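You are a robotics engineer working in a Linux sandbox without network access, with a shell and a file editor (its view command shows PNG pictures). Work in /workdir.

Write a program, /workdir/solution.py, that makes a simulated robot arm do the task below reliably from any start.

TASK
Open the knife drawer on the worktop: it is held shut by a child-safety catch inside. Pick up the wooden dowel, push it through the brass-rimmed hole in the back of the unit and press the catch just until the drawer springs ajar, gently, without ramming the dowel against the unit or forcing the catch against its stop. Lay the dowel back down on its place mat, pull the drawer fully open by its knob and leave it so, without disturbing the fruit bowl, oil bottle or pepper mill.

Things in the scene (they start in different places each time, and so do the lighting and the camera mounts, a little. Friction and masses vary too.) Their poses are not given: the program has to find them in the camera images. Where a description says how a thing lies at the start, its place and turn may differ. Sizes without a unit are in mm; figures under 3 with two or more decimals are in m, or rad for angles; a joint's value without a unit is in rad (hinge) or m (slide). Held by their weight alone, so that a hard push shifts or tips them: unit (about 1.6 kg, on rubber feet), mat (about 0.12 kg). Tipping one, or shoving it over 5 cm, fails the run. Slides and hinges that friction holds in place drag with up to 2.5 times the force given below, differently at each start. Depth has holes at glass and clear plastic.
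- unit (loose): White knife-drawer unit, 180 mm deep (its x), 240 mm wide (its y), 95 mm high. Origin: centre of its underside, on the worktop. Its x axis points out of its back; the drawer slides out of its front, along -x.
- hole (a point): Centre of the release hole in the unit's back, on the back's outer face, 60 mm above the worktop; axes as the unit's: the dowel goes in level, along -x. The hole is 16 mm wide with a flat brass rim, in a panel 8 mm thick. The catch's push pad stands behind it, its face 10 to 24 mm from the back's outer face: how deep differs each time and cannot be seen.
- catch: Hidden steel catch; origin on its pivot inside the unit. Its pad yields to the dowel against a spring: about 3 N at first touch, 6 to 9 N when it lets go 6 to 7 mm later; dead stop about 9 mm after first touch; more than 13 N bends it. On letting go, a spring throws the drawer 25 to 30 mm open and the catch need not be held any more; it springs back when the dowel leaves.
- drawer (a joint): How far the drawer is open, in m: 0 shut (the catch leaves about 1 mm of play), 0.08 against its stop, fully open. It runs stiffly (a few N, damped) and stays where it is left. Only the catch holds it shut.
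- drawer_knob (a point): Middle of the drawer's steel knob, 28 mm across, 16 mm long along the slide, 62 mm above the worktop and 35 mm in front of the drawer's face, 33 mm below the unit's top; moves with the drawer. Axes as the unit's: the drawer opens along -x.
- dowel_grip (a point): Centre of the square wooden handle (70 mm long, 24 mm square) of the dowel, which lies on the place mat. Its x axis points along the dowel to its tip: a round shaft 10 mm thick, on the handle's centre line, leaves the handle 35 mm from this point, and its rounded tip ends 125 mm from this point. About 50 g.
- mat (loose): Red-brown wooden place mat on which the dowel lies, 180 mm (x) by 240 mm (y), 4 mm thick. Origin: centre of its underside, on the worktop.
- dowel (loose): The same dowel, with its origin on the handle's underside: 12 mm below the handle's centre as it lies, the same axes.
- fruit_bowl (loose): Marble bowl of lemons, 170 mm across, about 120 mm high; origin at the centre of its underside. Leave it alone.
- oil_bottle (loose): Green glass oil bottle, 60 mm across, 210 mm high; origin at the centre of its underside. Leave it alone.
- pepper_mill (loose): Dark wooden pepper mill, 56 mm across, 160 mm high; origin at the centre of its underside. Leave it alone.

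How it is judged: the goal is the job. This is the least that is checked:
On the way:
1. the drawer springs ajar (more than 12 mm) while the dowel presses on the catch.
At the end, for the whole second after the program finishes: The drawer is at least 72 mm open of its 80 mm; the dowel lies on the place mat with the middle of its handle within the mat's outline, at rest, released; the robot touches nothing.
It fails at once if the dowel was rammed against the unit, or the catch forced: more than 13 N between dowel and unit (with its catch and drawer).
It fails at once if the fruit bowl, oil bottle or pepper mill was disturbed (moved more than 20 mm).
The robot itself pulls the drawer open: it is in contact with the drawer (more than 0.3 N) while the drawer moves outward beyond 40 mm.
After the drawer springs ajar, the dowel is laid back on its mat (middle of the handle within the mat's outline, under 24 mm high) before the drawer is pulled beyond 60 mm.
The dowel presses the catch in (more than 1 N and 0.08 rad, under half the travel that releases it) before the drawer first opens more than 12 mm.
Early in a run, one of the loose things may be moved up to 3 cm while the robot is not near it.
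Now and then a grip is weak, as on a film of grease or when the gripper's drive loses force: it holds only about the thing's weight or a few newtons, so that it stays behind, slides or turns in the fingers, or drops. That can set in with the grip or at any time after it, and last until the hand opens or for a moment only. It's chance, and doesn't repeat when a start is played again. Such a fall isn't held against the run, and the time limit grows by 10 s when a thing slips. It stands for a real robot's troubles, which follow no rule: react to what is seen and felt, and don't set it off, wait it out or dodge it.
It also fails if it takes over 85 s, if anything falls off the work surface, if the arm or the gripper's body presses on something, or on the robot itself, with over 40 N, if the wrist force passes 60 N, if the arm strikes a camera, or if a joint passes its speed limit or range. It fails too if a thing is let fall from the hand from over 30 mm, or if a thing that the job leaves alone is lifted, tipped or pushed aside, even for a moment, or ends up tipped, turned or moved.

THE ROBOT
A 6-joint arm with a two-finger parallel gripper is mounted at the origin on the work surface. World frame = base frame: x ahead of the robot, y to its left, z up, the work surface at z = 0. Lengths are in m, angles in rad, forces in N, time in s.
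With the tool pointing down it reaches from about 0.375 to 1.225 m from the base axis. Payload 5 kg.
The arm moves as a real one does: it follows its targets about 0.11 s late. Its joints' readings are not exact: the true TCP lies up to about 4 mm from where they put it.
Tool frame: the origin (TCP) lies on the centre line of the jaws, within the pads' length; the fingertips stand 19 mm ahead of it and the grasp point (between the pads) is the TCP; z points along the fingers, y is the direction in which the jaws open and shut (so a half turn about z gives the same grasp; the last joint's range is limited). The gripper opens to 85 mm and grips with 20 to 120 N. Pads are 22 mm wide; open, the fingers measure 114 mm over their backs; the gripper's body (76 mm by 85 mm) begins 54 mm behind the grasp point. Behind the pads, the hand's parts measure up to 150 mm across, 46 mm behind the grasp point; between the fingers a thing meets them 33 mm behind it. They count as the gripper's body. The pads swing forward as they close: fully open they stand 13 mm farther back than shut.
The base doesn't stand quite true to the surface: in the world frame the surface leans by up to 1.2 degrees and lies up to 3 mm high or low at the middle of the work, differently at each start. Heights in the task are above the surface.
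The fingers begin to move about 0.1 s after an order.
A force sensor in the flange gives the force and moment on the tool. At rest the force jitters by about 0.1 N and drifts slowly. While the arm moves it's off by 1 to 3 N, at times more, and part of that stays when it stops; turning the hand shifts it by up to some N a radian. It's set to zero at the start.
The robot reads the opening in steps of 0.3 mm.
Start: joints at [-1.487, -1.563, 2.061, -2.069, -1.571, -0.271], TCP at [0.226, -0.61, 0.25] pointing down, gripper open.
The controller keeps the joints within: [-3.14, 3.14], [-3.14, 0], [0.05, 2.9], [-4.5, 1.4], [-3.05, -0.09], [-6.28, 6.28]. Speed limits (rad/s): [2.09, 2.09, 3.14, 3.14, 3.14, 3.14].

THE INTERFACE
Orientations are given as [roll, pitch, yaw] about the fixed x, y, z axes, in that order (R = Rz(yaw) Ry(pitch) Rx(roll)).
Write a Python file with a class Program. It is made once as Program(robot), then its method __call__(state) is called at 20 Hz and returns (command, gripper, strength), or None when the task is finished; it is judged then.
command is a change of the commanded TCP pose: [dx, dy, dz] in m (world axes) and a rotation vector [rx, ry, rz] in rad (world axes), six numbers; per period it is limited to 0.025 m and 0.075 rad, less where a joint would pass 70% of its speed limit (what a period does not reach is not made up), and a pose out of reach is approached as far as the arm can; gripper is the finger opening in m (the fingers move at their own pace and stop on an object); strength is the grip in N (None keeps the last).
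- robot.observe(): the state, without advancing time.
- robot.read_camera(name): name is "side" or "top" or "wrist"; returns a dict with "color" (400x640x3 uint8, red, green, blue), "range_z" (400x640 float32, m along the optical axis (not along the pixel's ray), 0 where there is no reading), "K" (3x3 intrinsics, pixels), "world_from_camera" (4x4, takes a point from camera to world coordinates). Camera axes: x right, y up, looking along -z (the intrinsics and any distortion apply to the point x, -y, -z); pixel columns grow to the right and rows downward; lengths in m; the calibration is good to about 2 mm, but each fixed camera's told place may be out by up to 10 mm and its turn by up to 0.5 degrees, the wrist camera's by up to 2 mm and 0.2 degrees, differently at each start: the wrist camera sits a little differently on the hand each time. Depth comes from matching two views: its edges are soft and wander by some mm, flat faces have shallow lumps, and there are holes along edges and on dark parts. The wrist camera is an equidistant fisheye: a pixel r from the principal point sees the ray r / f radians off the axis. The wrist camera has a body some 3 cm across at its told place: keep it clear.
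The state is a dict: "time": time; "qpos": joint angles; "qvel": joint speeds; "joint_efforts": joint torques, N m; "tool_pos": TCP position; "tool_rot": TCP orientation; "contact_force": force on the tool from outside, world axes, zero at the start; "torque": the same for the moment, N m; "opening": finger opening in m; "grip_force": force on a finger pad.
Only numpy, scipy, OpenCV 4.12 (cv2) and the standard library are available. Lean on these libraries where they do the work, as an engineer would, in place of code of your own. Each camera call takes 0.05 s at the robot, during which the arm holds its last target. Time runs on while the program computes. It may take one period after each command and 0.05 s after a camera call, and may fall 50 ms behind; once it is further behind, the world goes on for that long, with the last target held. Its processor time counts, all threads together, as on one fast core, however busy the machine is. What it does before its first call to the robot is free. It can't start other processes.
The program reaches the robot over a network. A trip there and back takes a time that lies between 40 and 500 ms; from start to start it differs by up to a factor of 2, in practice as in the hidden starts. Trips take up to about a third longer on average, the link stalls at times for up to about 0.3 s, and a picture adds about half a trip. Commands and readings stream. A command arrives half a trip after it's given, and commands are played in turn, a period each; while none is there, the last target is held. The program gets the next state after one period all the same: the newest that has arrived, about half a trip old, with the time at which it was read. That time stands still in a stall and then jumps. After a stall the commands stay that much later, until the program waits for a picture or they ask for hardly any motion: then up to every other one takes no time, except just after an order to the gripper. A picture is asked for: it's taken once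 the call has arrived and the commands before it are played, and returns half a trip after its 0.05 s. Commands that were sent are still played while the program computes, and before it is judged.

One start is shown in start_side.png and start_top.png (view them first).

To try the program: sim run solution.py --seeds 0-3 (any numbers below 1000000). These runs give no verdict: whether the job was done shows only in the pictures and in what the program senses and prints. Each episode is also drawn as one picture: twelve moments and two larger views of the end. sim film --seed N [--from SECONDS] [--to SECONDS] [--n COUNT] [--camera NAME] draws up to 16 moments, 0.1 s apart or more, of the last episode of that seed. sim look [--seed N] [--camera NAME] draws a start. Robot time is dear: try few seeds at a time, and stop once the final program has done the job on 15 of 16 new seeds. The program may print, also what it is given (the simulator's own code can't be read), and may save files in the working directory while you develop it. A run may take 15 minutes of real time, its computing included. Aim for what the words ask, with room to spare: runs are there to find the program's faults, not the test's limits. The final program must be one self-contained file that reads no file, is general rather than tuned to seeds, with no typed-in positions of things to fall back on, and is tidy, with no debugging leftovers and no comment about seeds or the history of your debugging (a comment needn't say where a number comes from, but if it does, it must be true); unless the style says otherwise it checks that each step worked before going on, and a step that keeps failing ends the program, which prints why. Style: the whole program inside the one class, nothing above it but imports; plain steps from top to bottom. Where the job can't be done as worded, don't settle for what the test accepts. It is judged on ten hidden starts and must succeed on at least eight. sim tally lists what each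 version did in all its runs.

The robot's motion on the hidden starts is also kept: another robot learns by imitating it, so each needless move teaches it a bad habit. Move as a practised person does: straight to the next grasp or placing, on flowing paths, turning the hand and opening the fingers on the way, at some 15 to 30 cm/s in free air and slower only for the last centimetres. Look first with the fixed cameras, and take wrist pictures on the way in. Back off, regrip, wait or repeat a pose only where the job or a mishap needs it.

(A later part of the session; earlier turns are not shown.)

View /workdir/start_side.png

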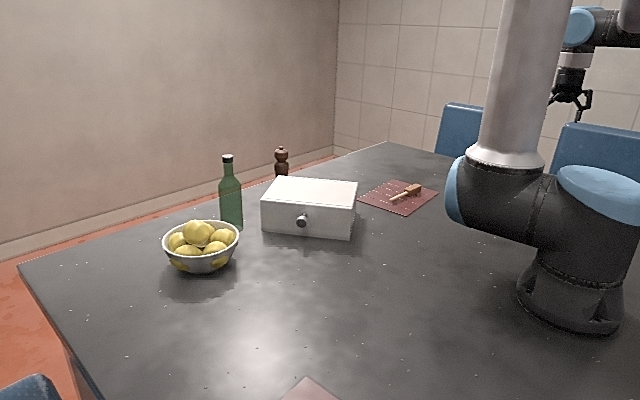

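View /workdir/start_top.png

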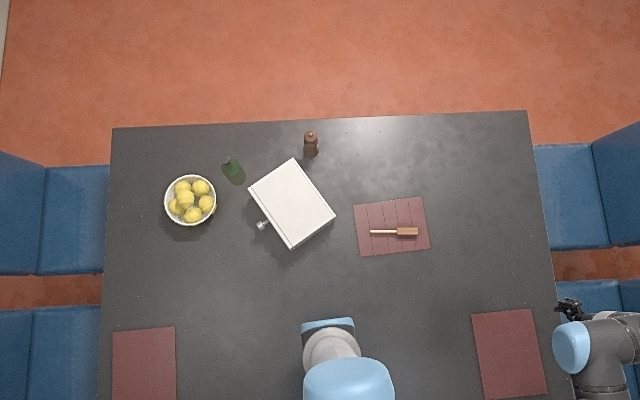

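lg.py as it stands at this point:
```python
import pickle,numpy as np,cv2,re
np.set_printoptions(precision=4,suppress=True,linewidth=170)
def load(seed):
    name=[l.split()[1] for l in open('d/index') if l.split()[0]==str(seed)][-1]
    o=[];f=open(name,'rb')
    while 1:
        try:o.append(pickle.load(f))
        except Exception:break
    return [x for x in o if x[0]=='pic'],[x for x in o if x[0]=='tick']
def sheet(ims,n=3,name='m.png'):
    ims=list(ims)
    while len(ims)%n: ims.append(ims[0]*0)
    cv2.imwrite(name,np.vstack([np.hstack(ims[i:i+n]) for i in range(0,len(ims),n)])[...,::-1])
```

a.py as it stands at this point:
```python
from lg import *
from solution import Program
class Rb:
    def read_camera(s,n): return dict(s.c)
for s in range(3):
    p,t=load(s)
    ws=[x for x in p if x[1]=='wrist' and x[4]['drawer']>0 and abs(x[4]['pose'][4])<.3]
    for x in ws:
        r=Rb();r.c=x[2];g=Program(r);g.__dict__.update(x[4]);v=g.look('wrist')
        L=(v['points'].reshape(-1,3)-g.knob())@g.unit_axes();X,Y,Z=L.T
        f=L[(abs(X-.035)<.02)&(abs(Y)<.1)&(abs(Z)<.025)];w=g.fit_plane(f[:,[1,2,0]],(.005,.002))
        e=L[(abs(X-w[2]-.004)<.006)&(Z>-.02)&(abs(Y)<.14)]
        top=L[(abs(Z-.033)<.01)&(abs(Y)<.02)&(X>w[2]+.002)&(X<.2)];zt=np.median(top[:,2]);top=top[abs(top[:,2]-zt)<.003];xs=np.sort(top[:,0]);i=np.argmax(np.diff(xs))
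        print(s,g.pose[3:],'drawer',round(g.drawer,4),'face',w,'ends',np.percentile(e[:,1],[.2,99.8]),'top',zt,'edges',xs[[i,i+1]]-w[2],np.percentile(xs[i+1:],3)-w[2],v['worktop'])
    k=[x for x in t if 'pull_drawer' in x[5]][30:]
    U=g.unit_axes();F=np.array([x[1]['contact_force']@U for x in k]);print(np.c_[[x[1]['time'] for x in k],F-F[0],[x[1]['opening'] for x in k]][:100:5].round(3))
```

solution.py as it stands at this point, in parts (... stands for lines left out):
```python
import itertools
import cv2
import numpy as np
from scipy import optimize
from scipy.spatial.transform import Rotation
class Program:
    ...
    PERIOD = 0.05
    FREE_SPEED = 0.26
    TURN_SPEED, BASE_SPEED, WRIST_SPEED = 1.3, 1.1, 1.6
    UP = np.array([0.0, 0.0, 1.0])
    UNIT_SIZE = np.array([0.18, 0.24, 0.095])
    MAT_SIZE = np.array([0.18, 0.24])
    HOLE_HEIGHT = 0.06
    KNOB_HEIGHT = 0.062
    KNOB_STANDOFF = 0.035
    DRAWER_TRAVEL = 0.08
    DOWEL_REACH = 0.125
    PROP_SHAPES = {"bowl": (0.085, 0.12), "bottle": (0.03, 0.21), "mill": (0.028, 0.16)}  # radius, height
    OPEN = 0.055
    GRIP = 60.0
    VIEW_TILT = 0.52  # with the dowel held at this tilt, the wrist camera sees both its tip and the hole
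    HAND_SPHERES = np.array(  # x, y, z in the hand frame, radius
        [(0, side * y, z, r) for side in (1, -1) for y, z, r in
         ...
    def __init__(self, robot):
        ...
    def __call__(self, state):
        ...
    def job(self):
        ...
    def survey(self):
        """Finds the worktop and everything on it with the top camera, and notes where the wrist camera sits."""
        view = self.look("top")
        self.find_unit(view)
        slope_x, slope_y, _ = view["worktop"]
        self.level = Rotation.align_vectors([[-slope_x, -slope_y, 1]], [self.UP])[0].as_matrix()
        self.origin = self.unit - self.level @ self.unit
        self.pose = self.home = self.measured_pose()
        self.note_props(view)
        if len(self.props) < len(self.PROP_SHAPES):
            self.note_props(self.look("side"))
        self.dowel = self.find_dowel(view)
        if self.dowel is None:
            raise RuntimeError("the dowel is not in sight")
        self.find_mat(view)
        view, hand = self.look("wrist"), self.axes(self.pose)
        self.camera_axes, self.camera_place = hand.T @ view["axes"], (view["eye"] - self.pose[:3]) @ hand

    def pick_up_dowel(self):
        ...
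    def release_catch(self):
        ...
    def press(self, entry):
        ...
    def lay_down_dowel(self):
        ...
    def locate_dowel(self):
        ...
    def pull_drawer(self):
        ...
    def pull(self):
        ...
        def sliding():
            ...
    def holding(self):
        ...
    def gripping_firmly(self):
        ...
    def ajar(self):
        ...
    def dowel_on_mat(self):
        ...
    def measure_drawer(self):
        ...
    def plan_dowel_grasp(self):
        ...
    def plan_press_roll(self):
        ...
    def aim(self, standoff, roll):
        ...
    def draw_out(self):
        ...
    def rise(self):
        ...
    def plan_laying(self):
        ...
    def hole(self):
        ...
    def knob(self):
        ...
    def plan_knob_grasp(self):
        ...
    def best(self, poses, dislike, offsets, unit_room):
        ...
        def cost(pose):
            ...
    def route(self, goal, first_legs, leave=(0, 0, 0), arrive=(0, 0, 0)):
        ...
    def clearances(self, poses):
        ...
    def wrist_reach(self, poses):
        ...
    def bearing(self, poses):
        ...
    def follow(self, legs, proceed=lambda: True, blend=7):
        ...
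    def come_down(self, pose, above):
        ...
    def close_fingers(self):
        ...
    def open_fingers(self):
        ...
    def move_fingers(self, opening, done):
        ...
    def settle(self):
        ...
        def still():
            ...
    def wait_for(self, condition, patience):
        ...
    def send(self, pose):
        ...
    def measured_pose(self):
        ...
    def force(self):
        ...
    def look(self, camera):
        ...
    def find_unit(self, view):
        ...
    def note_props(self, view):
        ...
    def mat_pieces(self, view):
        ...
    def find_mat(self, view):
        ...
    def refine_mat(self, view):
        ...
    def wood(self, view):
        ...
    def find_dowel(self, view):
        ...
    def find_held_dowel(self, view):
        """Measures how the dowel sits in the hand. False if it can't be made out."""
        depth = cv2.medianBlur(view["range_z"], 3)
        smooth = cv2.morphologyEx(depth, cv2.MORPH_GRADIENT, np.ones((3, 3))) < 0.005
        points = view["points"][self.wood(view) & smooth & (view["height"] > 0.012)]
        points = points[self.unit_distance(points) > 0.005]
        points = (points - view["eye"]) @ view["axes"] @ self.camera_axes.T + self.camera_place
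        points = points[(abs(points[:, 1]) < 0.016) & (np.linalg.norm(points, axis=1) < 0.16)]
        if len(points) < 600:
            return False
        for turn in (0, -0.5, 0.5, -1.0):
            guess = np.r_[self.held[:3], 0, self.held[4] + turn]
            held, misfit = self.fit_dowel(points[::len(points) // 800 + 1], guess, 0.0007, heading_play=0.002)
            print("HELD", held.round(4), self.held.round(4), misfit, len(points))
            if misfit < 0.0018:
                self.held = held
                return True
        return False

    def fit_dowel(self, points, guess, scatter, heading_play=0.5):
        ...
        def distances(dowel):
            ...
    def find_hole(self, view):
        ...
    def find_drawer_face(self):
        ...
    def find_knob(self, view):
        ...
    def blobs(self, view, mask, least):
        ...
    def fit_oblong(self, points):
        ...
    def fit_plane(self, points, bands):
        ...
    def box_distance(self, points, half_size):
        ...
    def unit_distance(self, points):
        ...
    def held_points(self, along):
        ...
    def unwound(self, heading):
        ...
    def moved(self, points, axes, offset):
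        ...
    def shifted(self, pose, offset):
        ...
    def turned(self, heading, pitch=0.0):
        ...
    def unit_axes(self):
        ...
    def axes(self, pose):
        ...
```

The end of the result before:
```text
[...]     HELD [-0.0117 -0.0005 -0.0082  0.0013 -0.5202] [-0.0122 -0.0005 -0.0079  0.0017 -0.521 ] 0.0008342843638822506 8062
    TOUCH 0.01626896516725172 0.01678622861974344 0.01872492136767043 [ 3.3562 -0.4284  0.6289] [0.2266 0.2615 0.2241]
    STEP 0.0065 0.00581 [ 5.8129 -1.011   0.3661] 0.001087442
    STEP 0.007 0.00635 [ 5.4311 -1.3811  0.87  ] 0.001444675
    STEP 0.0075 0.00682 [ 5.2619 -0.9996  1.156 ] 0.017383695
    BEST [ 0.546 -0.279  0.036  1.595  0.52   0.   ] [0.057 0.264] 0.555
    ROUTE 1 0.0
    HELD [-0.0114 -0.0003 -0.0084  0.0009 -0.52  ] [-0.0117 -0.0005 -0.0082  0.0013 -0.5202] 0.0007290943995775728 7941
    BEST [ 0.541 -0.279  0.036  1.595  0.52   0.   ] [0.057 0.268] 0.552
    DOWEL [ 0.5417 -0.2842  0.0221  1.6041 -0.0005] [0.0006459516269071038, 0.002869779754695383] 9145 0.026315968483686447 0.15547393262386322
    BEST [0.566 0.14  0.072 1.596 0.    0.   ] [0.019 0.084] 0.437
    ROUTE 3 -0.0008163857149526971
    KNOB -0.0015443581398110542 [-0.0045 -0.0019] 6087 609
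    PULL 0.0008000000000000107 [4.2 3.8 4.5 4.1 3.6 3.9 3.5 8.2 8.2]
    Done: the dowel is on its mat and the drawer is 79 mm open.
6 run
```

```bash
cd /workdir; sim tally | tail -5; cat > a.py <<'E'
from lg import *
from solution import Program
ims=[]
for s in (22,18):
    p,t=load(s)
    ims.append(cv2.resize(p[0][2]['color'][90:290,200:520],(640,400)))
    w=[x for x in p if x[1]=='wrist' and x[4].get('pose',[0])[0]>.7]
    ims+=[x[2]['color'] for x in (w[:2]+w[-2:])]
    ims.append([x for x in p if x[1]=='side'][-4][2]['color'])
    for x in p:
        if x[1]=='top' and 'unit' in x[4]:
            class Rb:
                def read_camera(s,n): return dict(x[2])
                def observe(s): return x[3]
            g=Program(Rb());g.__dict__.update(x[4]);u=g.unit.copy();v=g.look('top');g.note_props(v);U=g.unit_axes()
            try:g.find_unit(v);e=g.unit
            except Exception:e=None
            print(s,round(x[3]['time'],1),u,e,g.props['mill'],(np.r_[g.props['mill'],0]-u)@U)
sheet(ims)
p,t=load(18)
for x in t:
    st=x[1]
    if 6.5<st['time']<9 or 11<st['time']<13.6: print('%.2f'%st['time'],x[3][:3],st['contact_force'].round(1),round(st['opening'],4),round(st['grip_force'],1),x[5][1:])
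E
python3 a.py
```

View /workdir/m.png

```text
version 2, dev.py: 3 runs, on seeds 0-2; peak wrist force 9 N, highest fall 0 mm, largest shift of a thing to be left alone 0 mm
version 3, dev.py: 3 runs, on seeds 0-2; peak wrist force 11 N, highest fall 0 mm, largest shift of a thing to be left alone 0 mm
version 4, dev.py: 4 runs, on seeds 3-6; peak wrist force 12 N, highest fall 0 mm, largest shift of a thing to be left alone 0 mm
version 5, dev.py: 6 runs, on seeds 18,20,22-23,28,32; peak wrist force 11 N, highest fall 0 mm, largest shift of a thing to be left alone 20 mm
The program as it stands hasn't run.
22 3.8 [0.5898 0.1192 0.    ] [0.5892 0.1177 0.    ] [0.7663 0.0329] [0.1935 0.0347 0.    ]
22 10.4 [0.6117 0.1151 0.0015] [0.607  0.1072 0.    ] [0.7678 0.0324] [ 0.175   0.0239 -0.0015]
22 11.2 [0.6117 0.1151 0.0015] [0.6072 0.1066 0.    ] [0.7679 0.0311] [ 0.1759  0.0229 -0.0015]
22 22.4 [0.6112 0.1153 0.001 ] [0.6085 0.1065 0.    ] [0.7634 0.0409] [ 0.1671  0.028  -0.001 ]
22 23.3 [0.6112 0.1153 0.001 ] [0.6079 0.1078 0.    ] [0.7642 0.0398] [ 0.1684  0.0276 -0.001 ]
22 35.3 [0.6113 0.1154 0.001 ] [0.6153 0.1027 0.    ] [0.7568 0.0502] [ 0.1562  0.0319 -0.001 ]
22 39.3 [0.6113 0.1154 0.001 ] [0.615  0.1033 0.    ] [0.7573 0.049 ] [ 0.1573  0.0312 -0.001 ]
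22 40.9 [0.6113 0.1154 0.001 ] None [0.7563 0.0495] [ 0.1562  0.0311 -0.001 ]
18 4.0 [0.6401 0.0593 0.    ] [0.6454 0.0887 0.    ] [ 0.8439 -0.094 ] [0.2446 0.0723 0.    ]
18 9.7 [0.6422 0.0855 0.0065] [0.6443 0.0869 0.    ] [ 0.8428 -0.0927] [ 0.2628  0.0542 -0.0065]
18 10.6 [0.6422 0.0855 0.0065] [0.6458 0.0874 0.    ] [ 0.843  -0.0951] [ 0.2648  0.0529 -0.0065]
18 12.7 [0.6422 0.0855 0.0065] [0.6446 0.0879 0.    ] [ 0.8439 -0.0942] [ 0.2647  0.0542 -0.0065]
18 13.7 [0.6422 0.0855 0.0065] [0.6455 0.089  0.    ] [ 0.8427 -0.0928] [ 0.2628  0.0541 -0.0065]
18 15.7 [0.6422 0.0855 0.0065] [0.6444 0.0883 0.    ] [ 0.845 -0.093] [ 0.2643  0.0558 -0.0065]
18 16.7 [0.6422 0.0855 0.0065] [0.6453 0.0873 0.    ] [ 0.8443 -0.0933] [ 0.2641  0.0551 -0.0065]
18 26.6 [0.6422 0.0856 0.006 ] [0.6498 0.0837 0.    ] [ 0.8437 -0.0935] [ 0.264   0.0545 -0.006 ]
18 31.1 [0.6422 0.0856 0.006 ] [0.649  0.0826 0.    ] [ 0.8425 -0.0924] [ 0.2624  0.0542 -0.006 ]
18 32.7 [0.6422 0.0856 0.006 ] None [ 0.8433 -0.0928] [ 0.2632  0.0547 -0.006 ]
6.53 [ 0.7748 -0.1051  0.0778] [ 7.7 -0.   0.9] 0.0226 58.8 ['release_catch', 'follow']
6.58 [ 0.7745 -0.1043  0.0773] [ 7.2  0.6 -0. ] 0.0226 58.8 ['release_catch', 'follow']
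6.63 [ 0.7745 -0.1042  0.0772] [8.  0.2 1.3] 0.0226 58.8 ['release_catch', 'follow']
6.68 [ 0.7743 -0.104   0.0772] [7.5 0.9 2. ] 0.0226 58.8 ['release_catch', 'follow']
7.00 [ 0.7737 -0.1032  0.0772] [7.6 0.5 1.1] 0.0226 58.7 ['release_catch', 'follow']
7.05 [ 0.7734 -0.1036  0.0772] [7.4 0.7 1.4] 0.0234 29.8 ['lay_down_dowel', 'follow']
7.10 [ 0.7721 -0.1052  0.0774] [7.9 0.3 1.1] 0.0234 23.7 ['lay_down_dowel', 'follow']
7.15 [ 0.7691 -0.109   0.0778] [6.9 0.9 1.1] 0.0234 22.8 ['lay_down_dowel', 'follow']
7.20 [ 0.764  -0.1153  0.0785] [7.7 1.  1.6] 0.0234 22.6 ['lay_down_dowel', 'follow']
7.25 [ 0.7572 -0.1238  0.0794] [7.5 0.5 1.3] 0.0234 22.6 ['lay_down_dowel', 'follow']
7.30 [ 0.7494 -0.1336  0.0805] [8.  0.8 1. ] 0.0234 22.6 ['lay_down_dowel', 'follow']
7.35 [ 0.7414 -0.1437  0.0815] [ 9.8  1.7 -0.8] 0.0234 22.6 ['lay_down_dowel', 'follow']
7.40 [ 0.7333 -0.1538  0.0825] [ 9.2  3.4 -0.6] 0.0234 22.6 ['lay_down_dowel', 'follow']
7.45 [ 0.7252 -0.1639  0.0835] [9.1 2.9 1.6] 0.0234 22.6 ['lay_down_dowel', 'follow']
7.49 [ 0.7171 -0.1741  0.0845] [9.1 1.7 0.8] 0.0234 22.6 ['lay_down_dowel', 'follow']
7.55 [ 0.709  -0.1842  0.0854] [ 7.4 -1.1  0.7] 0.0234 22.6 ['lay_down_dowel', 'follow']
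7.60 [ 0.7009 -0.1943  0.0863] [ 8.   1.6 -0. ] 0.0234 22.6 ['lay_down_dowel', 'follow']
7.65 [ 0.6928 -0.2045  0.0872] [8.8 0.8 1.2] 0.0234 22.6 ['lay_down_dowel', 'follow']
7.69 [ 0.6847 -0.2146  0.088 ] [ 8.5 -0.4  0.2] 0.0234 22.6 ['lay_down_dowel', 'follow']
7.75 [ 0.6766 -0.2248  0.0888] [8.9 1.3 0.1] 0.0234 22.6 ['lay_down_dowel', 'follow']
7.80 [ 0.6685 -0.2349  0.0895] [ 8.3  1.8 -0.4] 0.0234 22.6 ['lay_down_dowel', 'follow']
7.85 [ 0.6604 -0.245   0.0901] [ 8.7  0.5 -0.2] 0.0234 22.6 ['lay_down_dowel', 'follow']
7.90 [ 0.6523 -0.2552  0.0907] [ 8.6  0.3 -0.8] 0.0234 22.6 ['lay_down_dowel', 'follow']
7.95 [ 0.6442 -0.2653  0.0913] [ 5.7 -1.8 -0.9] 0.0234 22.6 ['lay_down_dowel', 'follow']
8.00 [ 0.6361 -0.2755  0.0917] [ 8.1 -0.5 -1.2] 0.0234 22.6 ['lay_down_dowel', 'follow']
8.05 [ 0.628  -0.2856  0.092 ] [ 8.7 -1.1  0.3] 0.0234 22.6 ['lay_down_dowel', 'follow']
8.10 [ 0.6199 -0.2958  0.0922] [ 7.4  1.1 -0.4] 0.0234 22.6 ['lay_down_dowel', 'follow']
8.15 [ 0.6118 -0.306   0.0921] [6.2 0.3 0.8] 0.0234 22.6 ['lay_down_dowel', 'follow']
8.20 [ 0.6038 -0.316   0.0916] [6.5 0.5 0.3] 0.0234 22.6 ['lay_down_dowel', 'follow']
8.25 [ 0.5963 -0.3254  0.0905] [ 4.7 -0.4 -0.3] 0.0234 22.6 ['lay_down_dowel', 'follow']
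8.29 [ 0.59   -0.3333  0.0889] [ 5.7 -0.4 -1.6] 0.0234 22.6 ['lay_down_dowel', 'follow']
8.35 [ 0.5855 -0.3389  0.0873] [ 6.  -0.6 -0.3] 0.0234 22.6 ['lay_down_dowel', 'follow']
8.40 [ 0.5829 -0.3421  0.0861] [ 5.  -1.7 -0.8] 0.0234 22.6 ['lay_down_dowel', 'follow']
8.45 [ 0.5819 -0.3434  0.0854] [ 5.8 -0.6 -1.1] 0.0234 22.6 ['lay_down_dowel', 'follow']
8.50 [ 0.5817 -0.3437  0.0852] [ 6.4 -2.7 -2.3] 0.0234 22.6 ['lay_down_dowel', 'follow']
8.55 [ 0.5816 -0.3436  0.0849] [ 6.  -1.5 -1.1] 0.0234 22.6 ['lay_down_dowel', 'come_down', 'follow']
8.75 [ 0.5813 -0.3435  0.0833] [ 6.2 -0.1 -1.2] 0.0234 22.6 ['lay_down_dowel', 'come_down', 'follow']
8.80 [ 0.5805 -0.3431  0.0798] [ 6.7 -0.5 -1.2] 0.0234 22.6 ['lay_down_dowel', 'come_down', 'follow']
8.85 [ 0.5794 -0.3425  0.0743] [ 6.8 -0.6 -1.1] 0.0234 22.6 ['lay_down_dowel', 'come_down', 'follow']
8.90 [ 0.5782 -0.3419  0.0677] [ 6.4 -0.6 -0.7] 0.0234 22.6 ['lay_down_dowel', 'come_down', 'follow']
8.95 [ 0.5772 -0.3414  0.0612] [ 6.4 -1.1  0.4] 0.0234 22.6 ['lay_down_dowel', 'come_down', 'follow']
8.98 [ 0.5766 -0.3411  0.0556] [ 7.  -0.8 -0. ] 0.0234 22.6 ['lay_down_dowel', 'come_down', 'follow']
11.02 [ 0.5896 -0.3277  0.0537] [ 6.3 -1.  -2.5] 0.0226 59.6 ['release_catch', 'follow']
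11.06 [ 0.597  -0.3206  0.0602] [ 5.3 -1.5 -2.6] 0.0226 59.6 ['release_catch', 'follow']
11.12 [ 0.5969 -0.3208  0.0606] [ 5.5 -2.2 -3.1] 0.0237 10.4 ['lay_down_dowel', 'follow']
11.16 [ 0.596  -0.3216  0.0623] [ 5.1 -2.2 -2.1] 0.0239 8.0 ['lay_down_dowel', 'follow']
11.22 [ 0.5941 -0.3236  0.0663] [ 6.8 -0.1 -0.4] 0.0239 7.3 ['lay_down_dowel', 'follow']
11.27 [ 0.5909 -0.327   0.0723] [7.9 0.5 0.9] 0.0239 7.2 ['lay_down_dowel', 'follow']
11.32 [ 0.5868 -0.3313  0.0787] [ 7.1  0.1 -0.8] 0.0239 7.2 ['lay_down_dowel', 'follow']
11.37 [ 0.5828 -0.3355  0.0838] [ 6.2 -0.8 -1.7] 0.0239 7.2 ['lay_down_dowel', 'follow']
11.42 [ 0.5798 -0.3386  0.0864] [ 6.2  0.6 -2.2] 0.0239 7.2 ['lay_down_dowel', 'follow']
11.47 [ 0.5782 -0.3404  0.0871] [ 6.5  1.1 -1.1] 0.0239 7.2 ['lay_down_dowel', 'follow']
11.52 [ 0.5775 -0.3411  0.0869] [ 6.7 -0.3  0. ] 0.0239 7.2 ['lay_down_dowel', 'follow']
11.56 [ 0.5774 -0.3412  0.0868] [7.  1.1 0.5] 0.0239 7.2 ['lay_down_dowel', 'follow']
11.62 [ 0.5775 -0.3412  0.0864] [6.3 0.2 0.7] 0.0239 7.2 ['lay_down_dowel', 'come_down', 'follow']
11.80 [ 0.5777 -0.3413  0.0848] [ 6.1 -0.2 -1.8] 0.0239 7.2 ['lay_down_dowel', 'come_down', 'follow']
11.85 [ 0.5782 -0.3414  0.0812] [ 6.  -0.3 -1.6] 0.0239 7.2 ['lay_down_dowel', 'come_down', 'follow']
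11.90 [ 0.579  -0.3417  0.0756] [ 6.2 -0.3 -1.2] 0.0239 7.2 ['lay_down_dowel', 'come_down', 'follow']
11.95 [ 0.5799 -0.3419  0.0688] [ 5.8 -0.7 -1.2] 0.0239 7.2 ['lay_down_dowel', 'come_down', 'follow']
11.99 [ 0.5806 -0.3421  0.0622] [ 6.4 -0.3 -0. ] 0.0239 7.2 ['lay_down_dowel', 'come_down', 'follow']
12.05 [ 0.581  -0.3423  0.0566] [ 6.5 -0.5  1.1] 0.0239 7.2 ['lay_down_dowel', 'come_down', 'follow']
12.10 [ 0.5811 -0.3423  0.052 ] [ 6.7 -0.4 -0.9] 0.0239 7.2 ['lay_down_dowel', 'come_down', 'follow']
12.15 [ 0.5811 -0.3423  0.0479] [ 5.9 -0.6 -1. ] 0.0239 7.2 ['lay_down_dowel', 'come_down', 'follow']
12.20 [ 0.5811 -0.3423  0.0442] [ 6.3 -0.9 -1.8] 0.0239 7.2 ['lay_down_dowel', 'come_down', 'follow']
12.24 [ 0.5811 -0.3423  0.0411] [ 6.1 -1.9 -1.5] 0.0239 7.2 ['lay_down_dowel', 'come_down', 'follow']
12.30 [ 0.5811 -0.3423  0.0388] [ 5.7 -1.4 -1.4] 0.0239 7.2 ['lay_down_dowel', 'come_down', 'follow']
12.35 [ 0.5811 -0.3423  0.0375] [ 5.9 -1.  -1.7] 0.0239 7.2 ['lay_down_dowel', 'come_down', 'follow']
12.40 [ 0.5811 -0.3423  0.037 ] [ 5.6  0.3 -1.6] 0.0239 7.2 ['lay_down_dowel', 'come_down', 'follow']
12.45 [ 0.5811 -0.3423  0.0368] [ 5.5 -0.  -1. ] 0.0239 7.2 ['lay_down_dowel', 'come_down', 'follow']
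12.50 [ 0.5811 -0.3423  0.0368] [ 5.6 -0.8 -1.7] 0.0239 7.2 ['open_fingers', 'move_fingers']
12.55 [ 0.5811 -0.3423  0.0368] [ 6.  -0.9 -2.3] 0.0239 7.2 ['open_fingers', 'move_fingers', 'wait_for']
12.73 [ 0.5811 -0.3423  0.0368] [ 5.7 -0.5 -0.5] 0.0335 0.0 ['open_fingers', 'move_fingers', 'wait_for']
12.78 [ 0.5811 -0.3423  0.0368] [ 5.7 -0.5 -0.5] 0.0408 0.0 ['open_fingers', 'move_fingers', 'wait_for']
12.83 [ 0.5812 -0.3423  0.0368] [ 5.7 -0.4 -0.6] 0.0481 0.0 ['pick_up_dowel', 'come_down', 'follow']
13.15 [ 0.5812 -0.3421  0.0367] [ 6.1 -0.5 -1.2] 0.0549 0.0 ['pick_up_dowel', 'come_down', 'follow']
13.20 [ 0.5812 -0.3417  0.0365] [ 6.3 -0.3 -0.6] 0.0549 0.0 ['pick_up_dowel', 'come_down', 'follow']
13.25 [ 0.5812 -0.3413  0.0362] [ 5.9 -0.5 -0.4] 0.0549 0.0 ['pick_up_dowel', 'come_down', 'follow']
13.30 [ 0.5812 -0.3409  0.036 ] [ 6.2 -0.6 -0.5] 0.0549 0.0 ['pick_up_dowel', 'come_down', 'follow']
13.35 [ 0.5812 -0.3407  0.0358] [ 5.8 -0.8 -0.5] 0.0549 0.0 ['pick_up_dowel', 'come_down', 'follow']
13.36 [ 0.5813 -0.3407  0.0358] [ 6.2 -0.9 -0.4] 0.0549 0.0 ['pick_up_dowel', 'come_down', 'follow']
13.36 [ 0.5813 -0.3407  0.0358] [ 6.2 -0.9 -0.4] 0.0549 0.0 ['pick_up_dowel', 'close_fingers', 'move_fingers']
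13.50 [ 0.5813 -0.3407  0.0358] [ 5.8 -0.4 -0.3] 0.0549 0.0 ['pick_up_dowel', 'close_fingers', 'move_fingers', 'wait_for']
```

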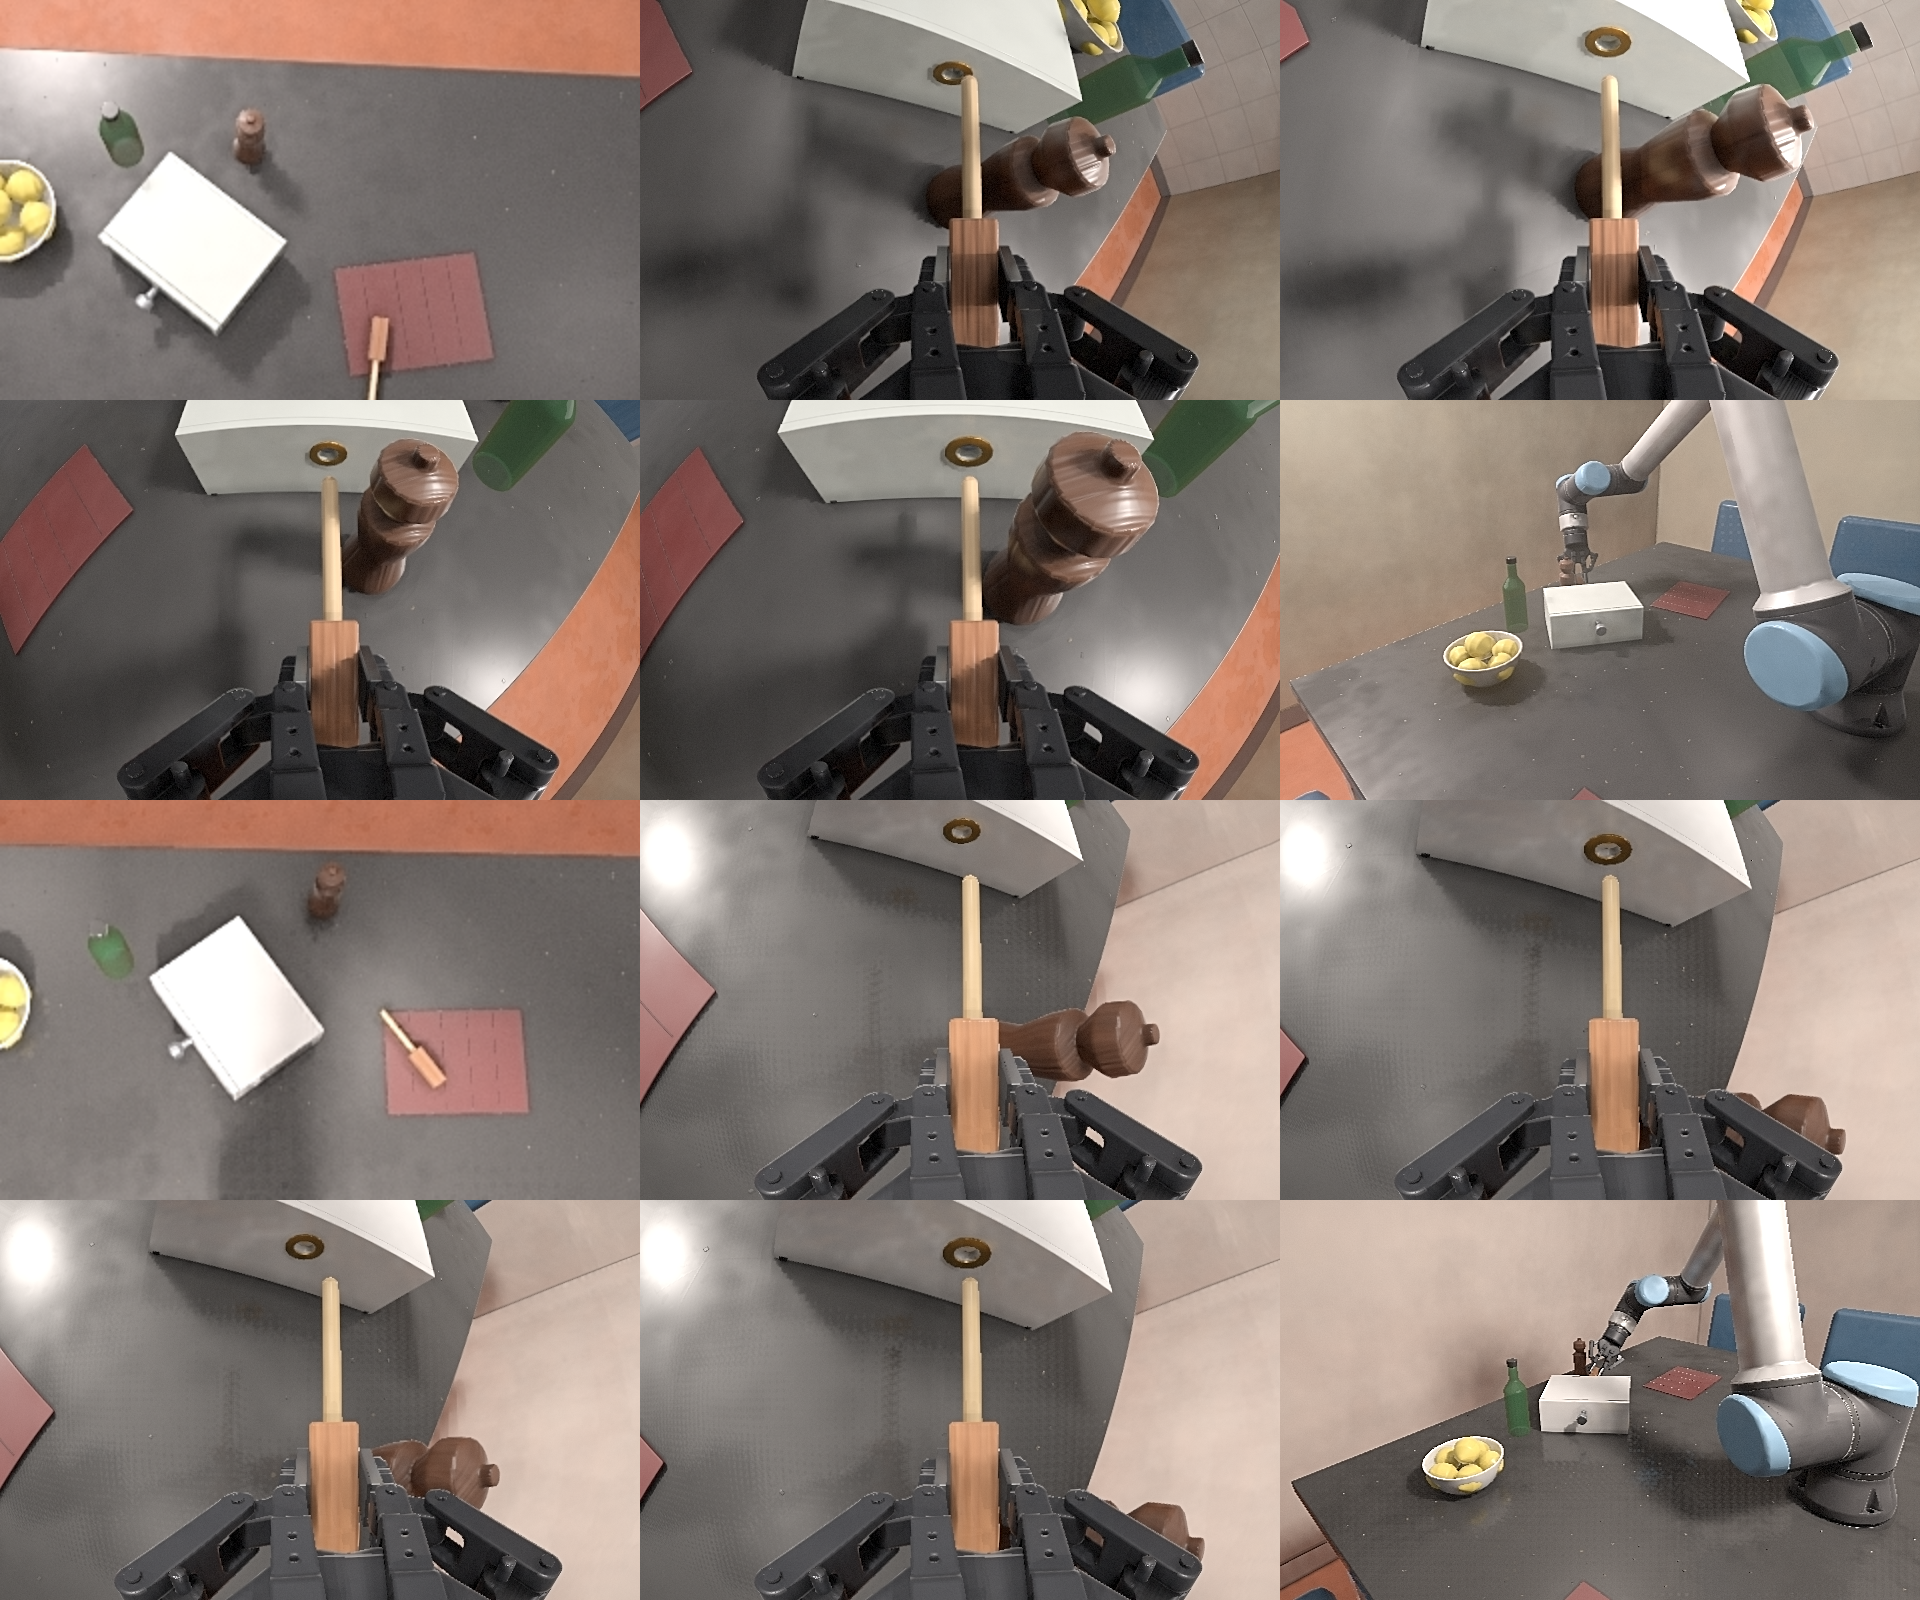

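```bash
cd /workdir; mkdir -p looks; for s in $(seq 100 299); do f=$(sim look --seed $s --camera top | awk '{print $2}'); mv $f looks/$s.png; done; for s in 18 22 2 4; do f=$(sim look --seed $s --camera top | awk '{print $2}'); mv $f looks/$s.png; done
cat > a.py <<'E'
import cv2,numpy as np,glob
from scipy.spatial.transform import Rotation as R
Rc=np.array([[0,.977,-.2126],[-1,0,0],[0,.2126,.977]]);eye=np.array([.34,.05,1.4])
def bp(m,h):
    v,u=np.nonzero(m);d=np.c_[(u-315.4)/408.45,(199.7-v)/408.45,-np.ones(len(u))]@Rc.T
    return (eye+d*((h-eye[2])/d[:,2])[:,None])[:,:2]
out=[]
for f in sorted(glob.glob('looks/*')):
    im=cv2.imread(f).astype('f4');b,g,r=cv2.split(im);roi=np.zeros(b.shape,bool);roi[125:305,200:400]=1
    ok=False
    for th in (200,215,230,185,170,245,150):
        m=cv2.morphologyEx(((b>th)&roi).astype('u1'),cv2.MORPH_CLOSE,np.ones((3,3)));m=cv2.morphologyEx(m,cv2.MORPH_OPEN,np.ones((9,9)))
        n,L,st,_=cv2.connectedComponentsWithStats(m)
        for i in range(1,n):
            c,s,a=cv2.minAreaRect(bp(L==i,.095).astype('f4'))
            if abs(min(s)-.18)<.015 and abs(max(s)-.24)<.015: ok=True;break
        if ok:break
    if not ok: print('skip',f);continue
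    yaw=np.radians(a+90*(s[0]>s[1]));ax=np.array([np.cos(yaw),np.sin(yaw)]);ax*=-np.sign(ax[1]);ay=np.array([-ax[1],ax[0]])
    roi[:]=0;roi[105:215,250:385]=1
    m=cv2.morphologyEx(((r>1.2*b)&(g>1.03*b)&(r>1.1*g)&(r<200)&roi).astype('u1'),cv2.MORPH_OPEN,np.ones((3,3)))
    n,L,st,_=cv2.connectedComponentsWithStats(m);k=[i for i in range(1,n) if 150<st[i,4]<600 and st[i,2]<28]
    if not k: print('nomill',f);continue
    p=bp(L==k[0],.085).mean(0)-c
    out.append((round(p@ay*1e3),round(p@ax*1e3),f[6:-4],round(np.degrees(np.arctan2(ax[1],ax[0])))))
print(len(out));print([o for o in sorted(out) if o[0]<125 and o[1]>60])
E
python3 a.py
```

```text
nomill looks/119.png
nomill looks/144.png
nomill looks/159.png
nomill looks/182.png
nomill looks/194.png
nomill looks/203.png
nomill looks/206.png
nomill looks/271.png
196
[(-195, 201, '217', -65), (-84, 215, '243', -23), (-20, 151, '160', -36), (-14, 171, '207', -39), (2, 209, '214', -35), (4, 243, '291', -36), (18, 249, '226', -25), (27, 180, '124', -64), (31, 195, '22', -38), (35, 245, '184', -25), (37, 205, '255', -64), (43, 152, '297', -60), (44, 246, '174', -37), (51, 218, '272', -30), (51, 266, '157', -45), (52, 187, '218', -39), (52, 217, '148', -26), (54, 163, '284', -45), (57, 192, '101', -41), (61, 152, '116', -27), (63, 153, '233', -47), (63, 161, '202', -56), (63, 181, '247', -30), (65, 178, '170', -33), (69, 213, '200', -37), (75, 186, '225', -35), (76, 188, '238', -38), (77, 140, '102', -61), (77, 246, '18', -55), (78, 163, '197', -71), (80, 146, '145', -37), (82, 155, '165', -55), (89, 154, '198', -55), (93, 182, '127', -51), (94, 198, '135', -46), (95, 150, '273', -54), (97, 178, '275', -58), (98, 165, '2', -43), (99, 248, '283', -44), (100, 149, '132', -44), (103, 247, '151', -41), (104, 155, '183', -54), (105, 155, '246', -30), (105, 195, '169', -52), (107, 151, '221', -43), (107, 167, '4', -58), (109, 158, '299', -58), (109, 173, '173', -56), (115, 155, '282', -29), (116, 225, '211', -30), (117, 160, '266',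 -74), (120, 184, '125', -56), (121, 274, '213', -42), (124, 159, '105', -49)]
```

```bash
cd /workdir; python3 -c "
import cv2,numpy as np
ss=[217,243,160,207,214,291,226,124,184,255,297,174,272,157,218,148,284,101,116,233,119,144,159,182,194,203,206,271,202,247]
im=[cv2.putText(cv2.resize(cv2.imread(f'looks/{i}.png')[100:300,200:440],None,fx=1.3,fy=1.3),str(i),(5,20),0,.7,(0,255,255),2) for i in ss]
cv2.imwrite('m.png',np.vstack([np.hstack(im[i:i+6]) for i in range(0,30,6)]))
"
```

View /workdir/m.png

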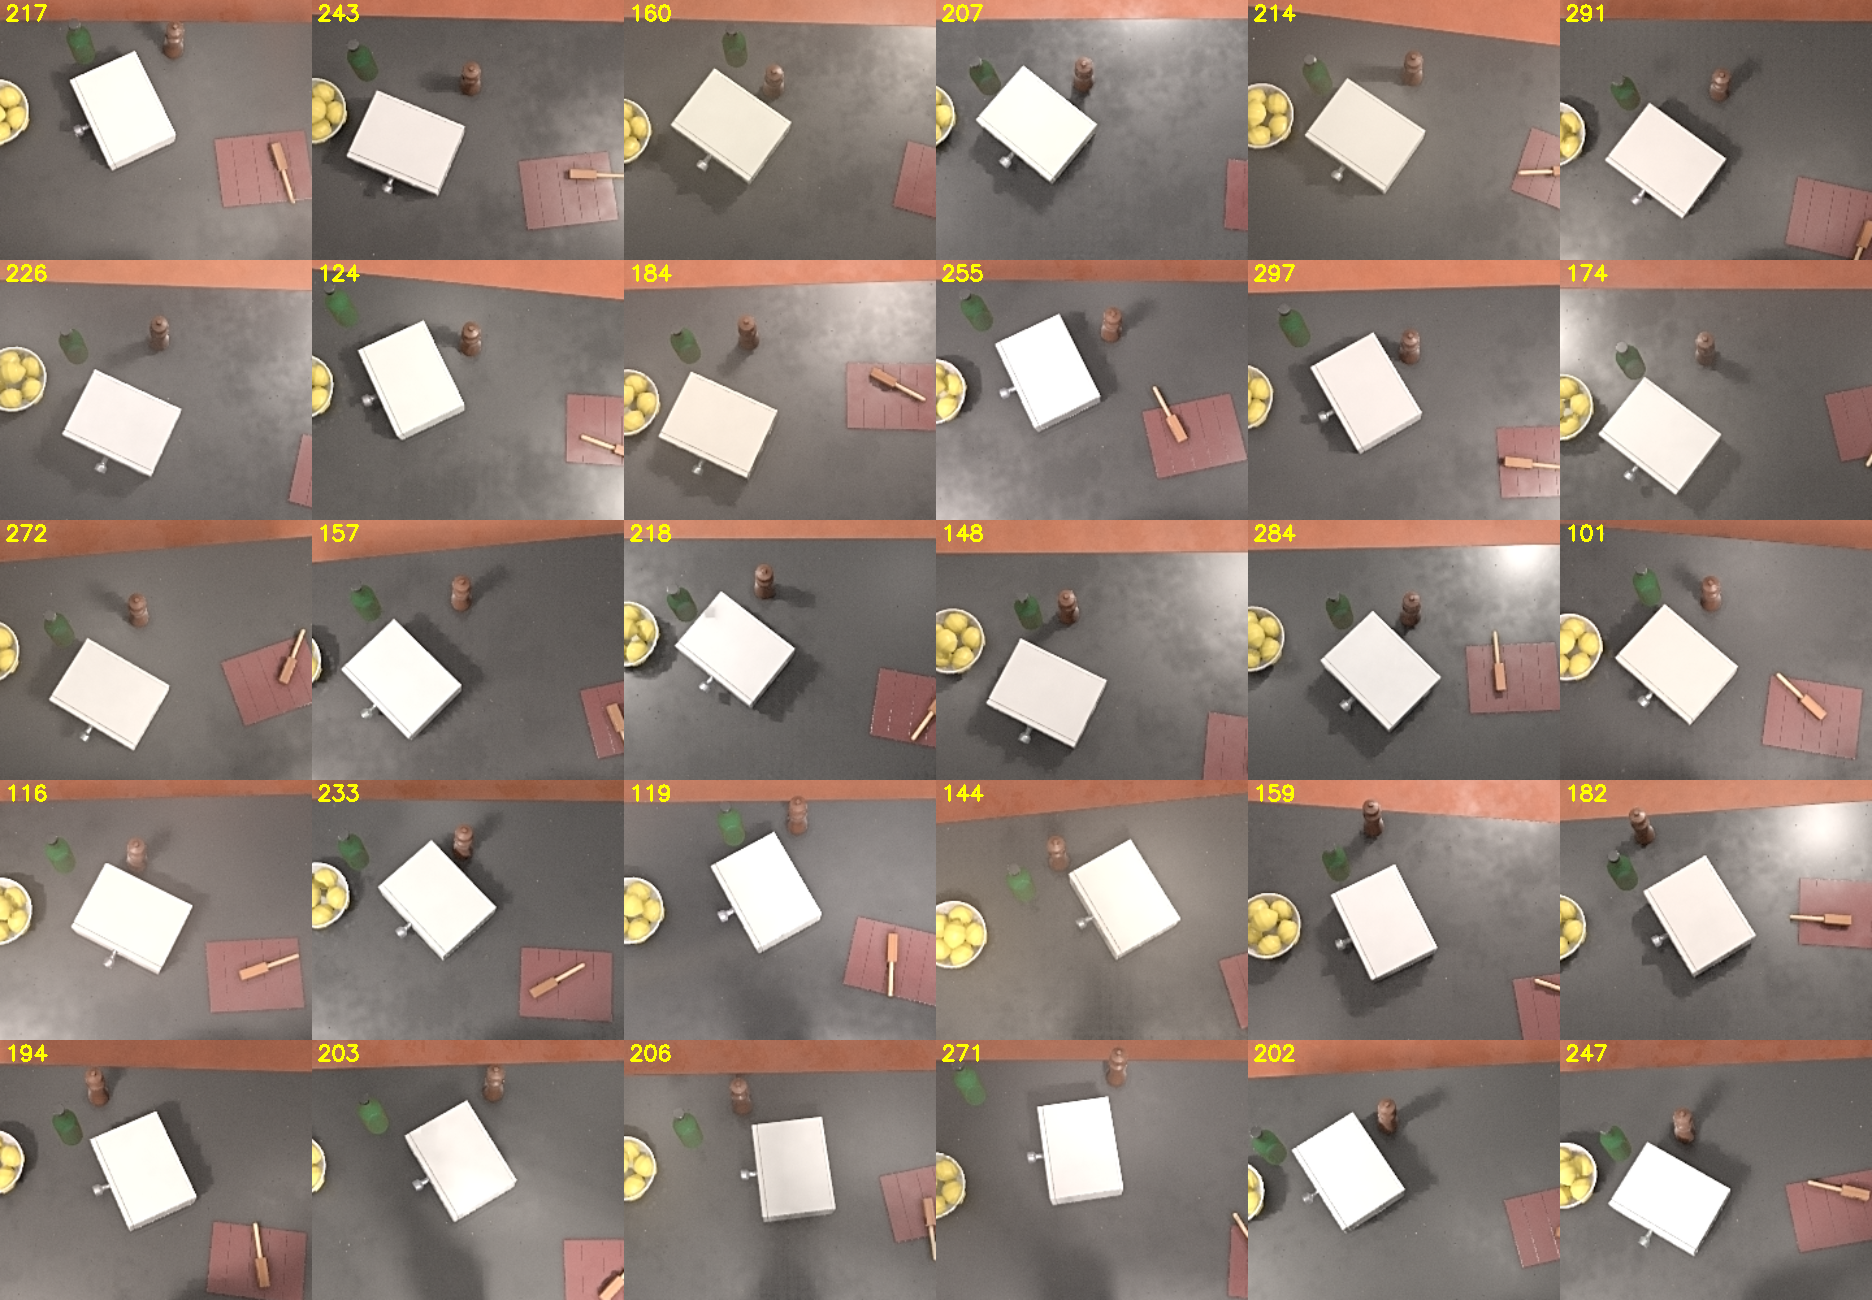

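```bash
cd /workdir; cat > a.py <<'E'
from lg import *
from solution import Program
from scipy import optimize
def mk(x):
    class Rb:
        def read_camera(s,n): return dict(x[2])
        def observe(s): return x[3]
    g=Program(Rb());g.__dict__.update(x[4]);return g,g.look(x[1])
p,t=load(22)
w=[x for x in p if x[1]=='wrist']
ims=[]
for x in (w[3],w[1],w[0]):
    g,v=mk(x)
    if 'camera_axes' not in g.__dict__: g.camera_axes,g.camera_place=ca,cp
    ca,cp=g.camera_axes,g.camera_place
    d=cv2.medianBlur(v['range_z'],3);sm=cv2.morphologyEx(d,cv2.MORPH_GRADIENT,np.ones((3,3)))<.005
    L=(v['points'][sm&(v['color'][...,0]<1.15*v['color'][...,2]+5)]-v['eye'])@v['axes']@ca.T+cp;L=L[np.linalg.norm(L,axis=1)<.11]
    for a in (1,0):
        im=np.full((560,640,3),255,'u1')
        for k in range(-80,81,10):cv2.line(im,(320+4*k,0),(320+4*k,560),(220,220,220) if k else (255,0,0))
        for k in range(-30,101,10):cv2.line(im,(0,420-4*k),(640,420-4*k),(220,220,220) if k else (255,0,0))
        u=(320+L[:,a]*4000).astype(int);vv=(420-L[:,2]*4000).astype(int);k=(u>=0)&(u<640)&(vv>=0)&(vv<560);im[vv[k],u[k]]=0;ims.append(im)
sheet(ims[0::2]+ims[1::2])
for x in (w[2],w[3],w[-5]):
    g,v=mk(x);d=cv2.medianBlur(v['range_z'],3);sm=cv2.morphologyEx(d,cv2.MORPH_GRADIENT,np.ones((3,3)))<.005
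    P=v['points'][sm];L=(P-g.pose[:3])@g.axes(g.pose);P=P[(np.linalg.norm(P[:,:2]-[.765,.045],axis=1)<.06)&(P[:,2]>.008)&((abs(L[:,1])>.02))&(P[:,2]<.17)]
    zb=(P[:,2]/.01).astype(int)
    def res(c):
        r=np.linalg.norm(P[:,:2]-c,axis=1);return r-np.array([np.median(r[zb==i]) if (zb==i).any() else 0 for i in range(18)])[zb]
    c=optimize.least_squares(res,[.77,.045],loss='cauchy',f_scale=.002).x;r=np.linalg.norm(P[:,:2]-c,axis=1)
    print(c,(np.r_[c,0]-g.hole())@g.unit_axes(),[(i*10+5,round(np.percentile(r[zb==i],60)*1e3,1)) for i in range(17) if (zb==i).sum()>10])
E
python3 a.py | sed 's/np.float64//g'
```

View /workdir/m.png

```text
[0.7761 0.0405] [ 0.1068  0.0466 -0.06  ] [(5, (26.4)), (15, (26.4)), (25, (26.2)), (85, (21.5)), (95, (22.4)), (105, (21.6)), (115, (15.2)), (125, (19.3)), (135, (21.1)), (145, (19.5)), (155, (9.9)), (165, (3.8))]
[0.7763 0.0406] [ 0.0873  0.036  -0.062 ] [(45, (20.0)), (55, (18.2)), (65, (18.9)), (75, (20.5)), (85, (21.9)), (95, (22.8)), (105, (22.0)), (115, (14.8)), (125, (19.6)), (135, (21.4)), (145, (19.8)), (155, (8.7)), (165, (4.3))]
[0.7712 0.0489] [ 0.0787  0.0392 -0.061 ] [(15, (25.9)), (25, (24.4)), (35, (22.3)), (45, (19.9)), (55, (17.7)), (85, (21.7)), (95, (22.3)), (105, (20.5)), (115, (15.0)), (135, (20.7)), (145, (18.4)), (155, (10.2)), (165, (3.8))]
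```

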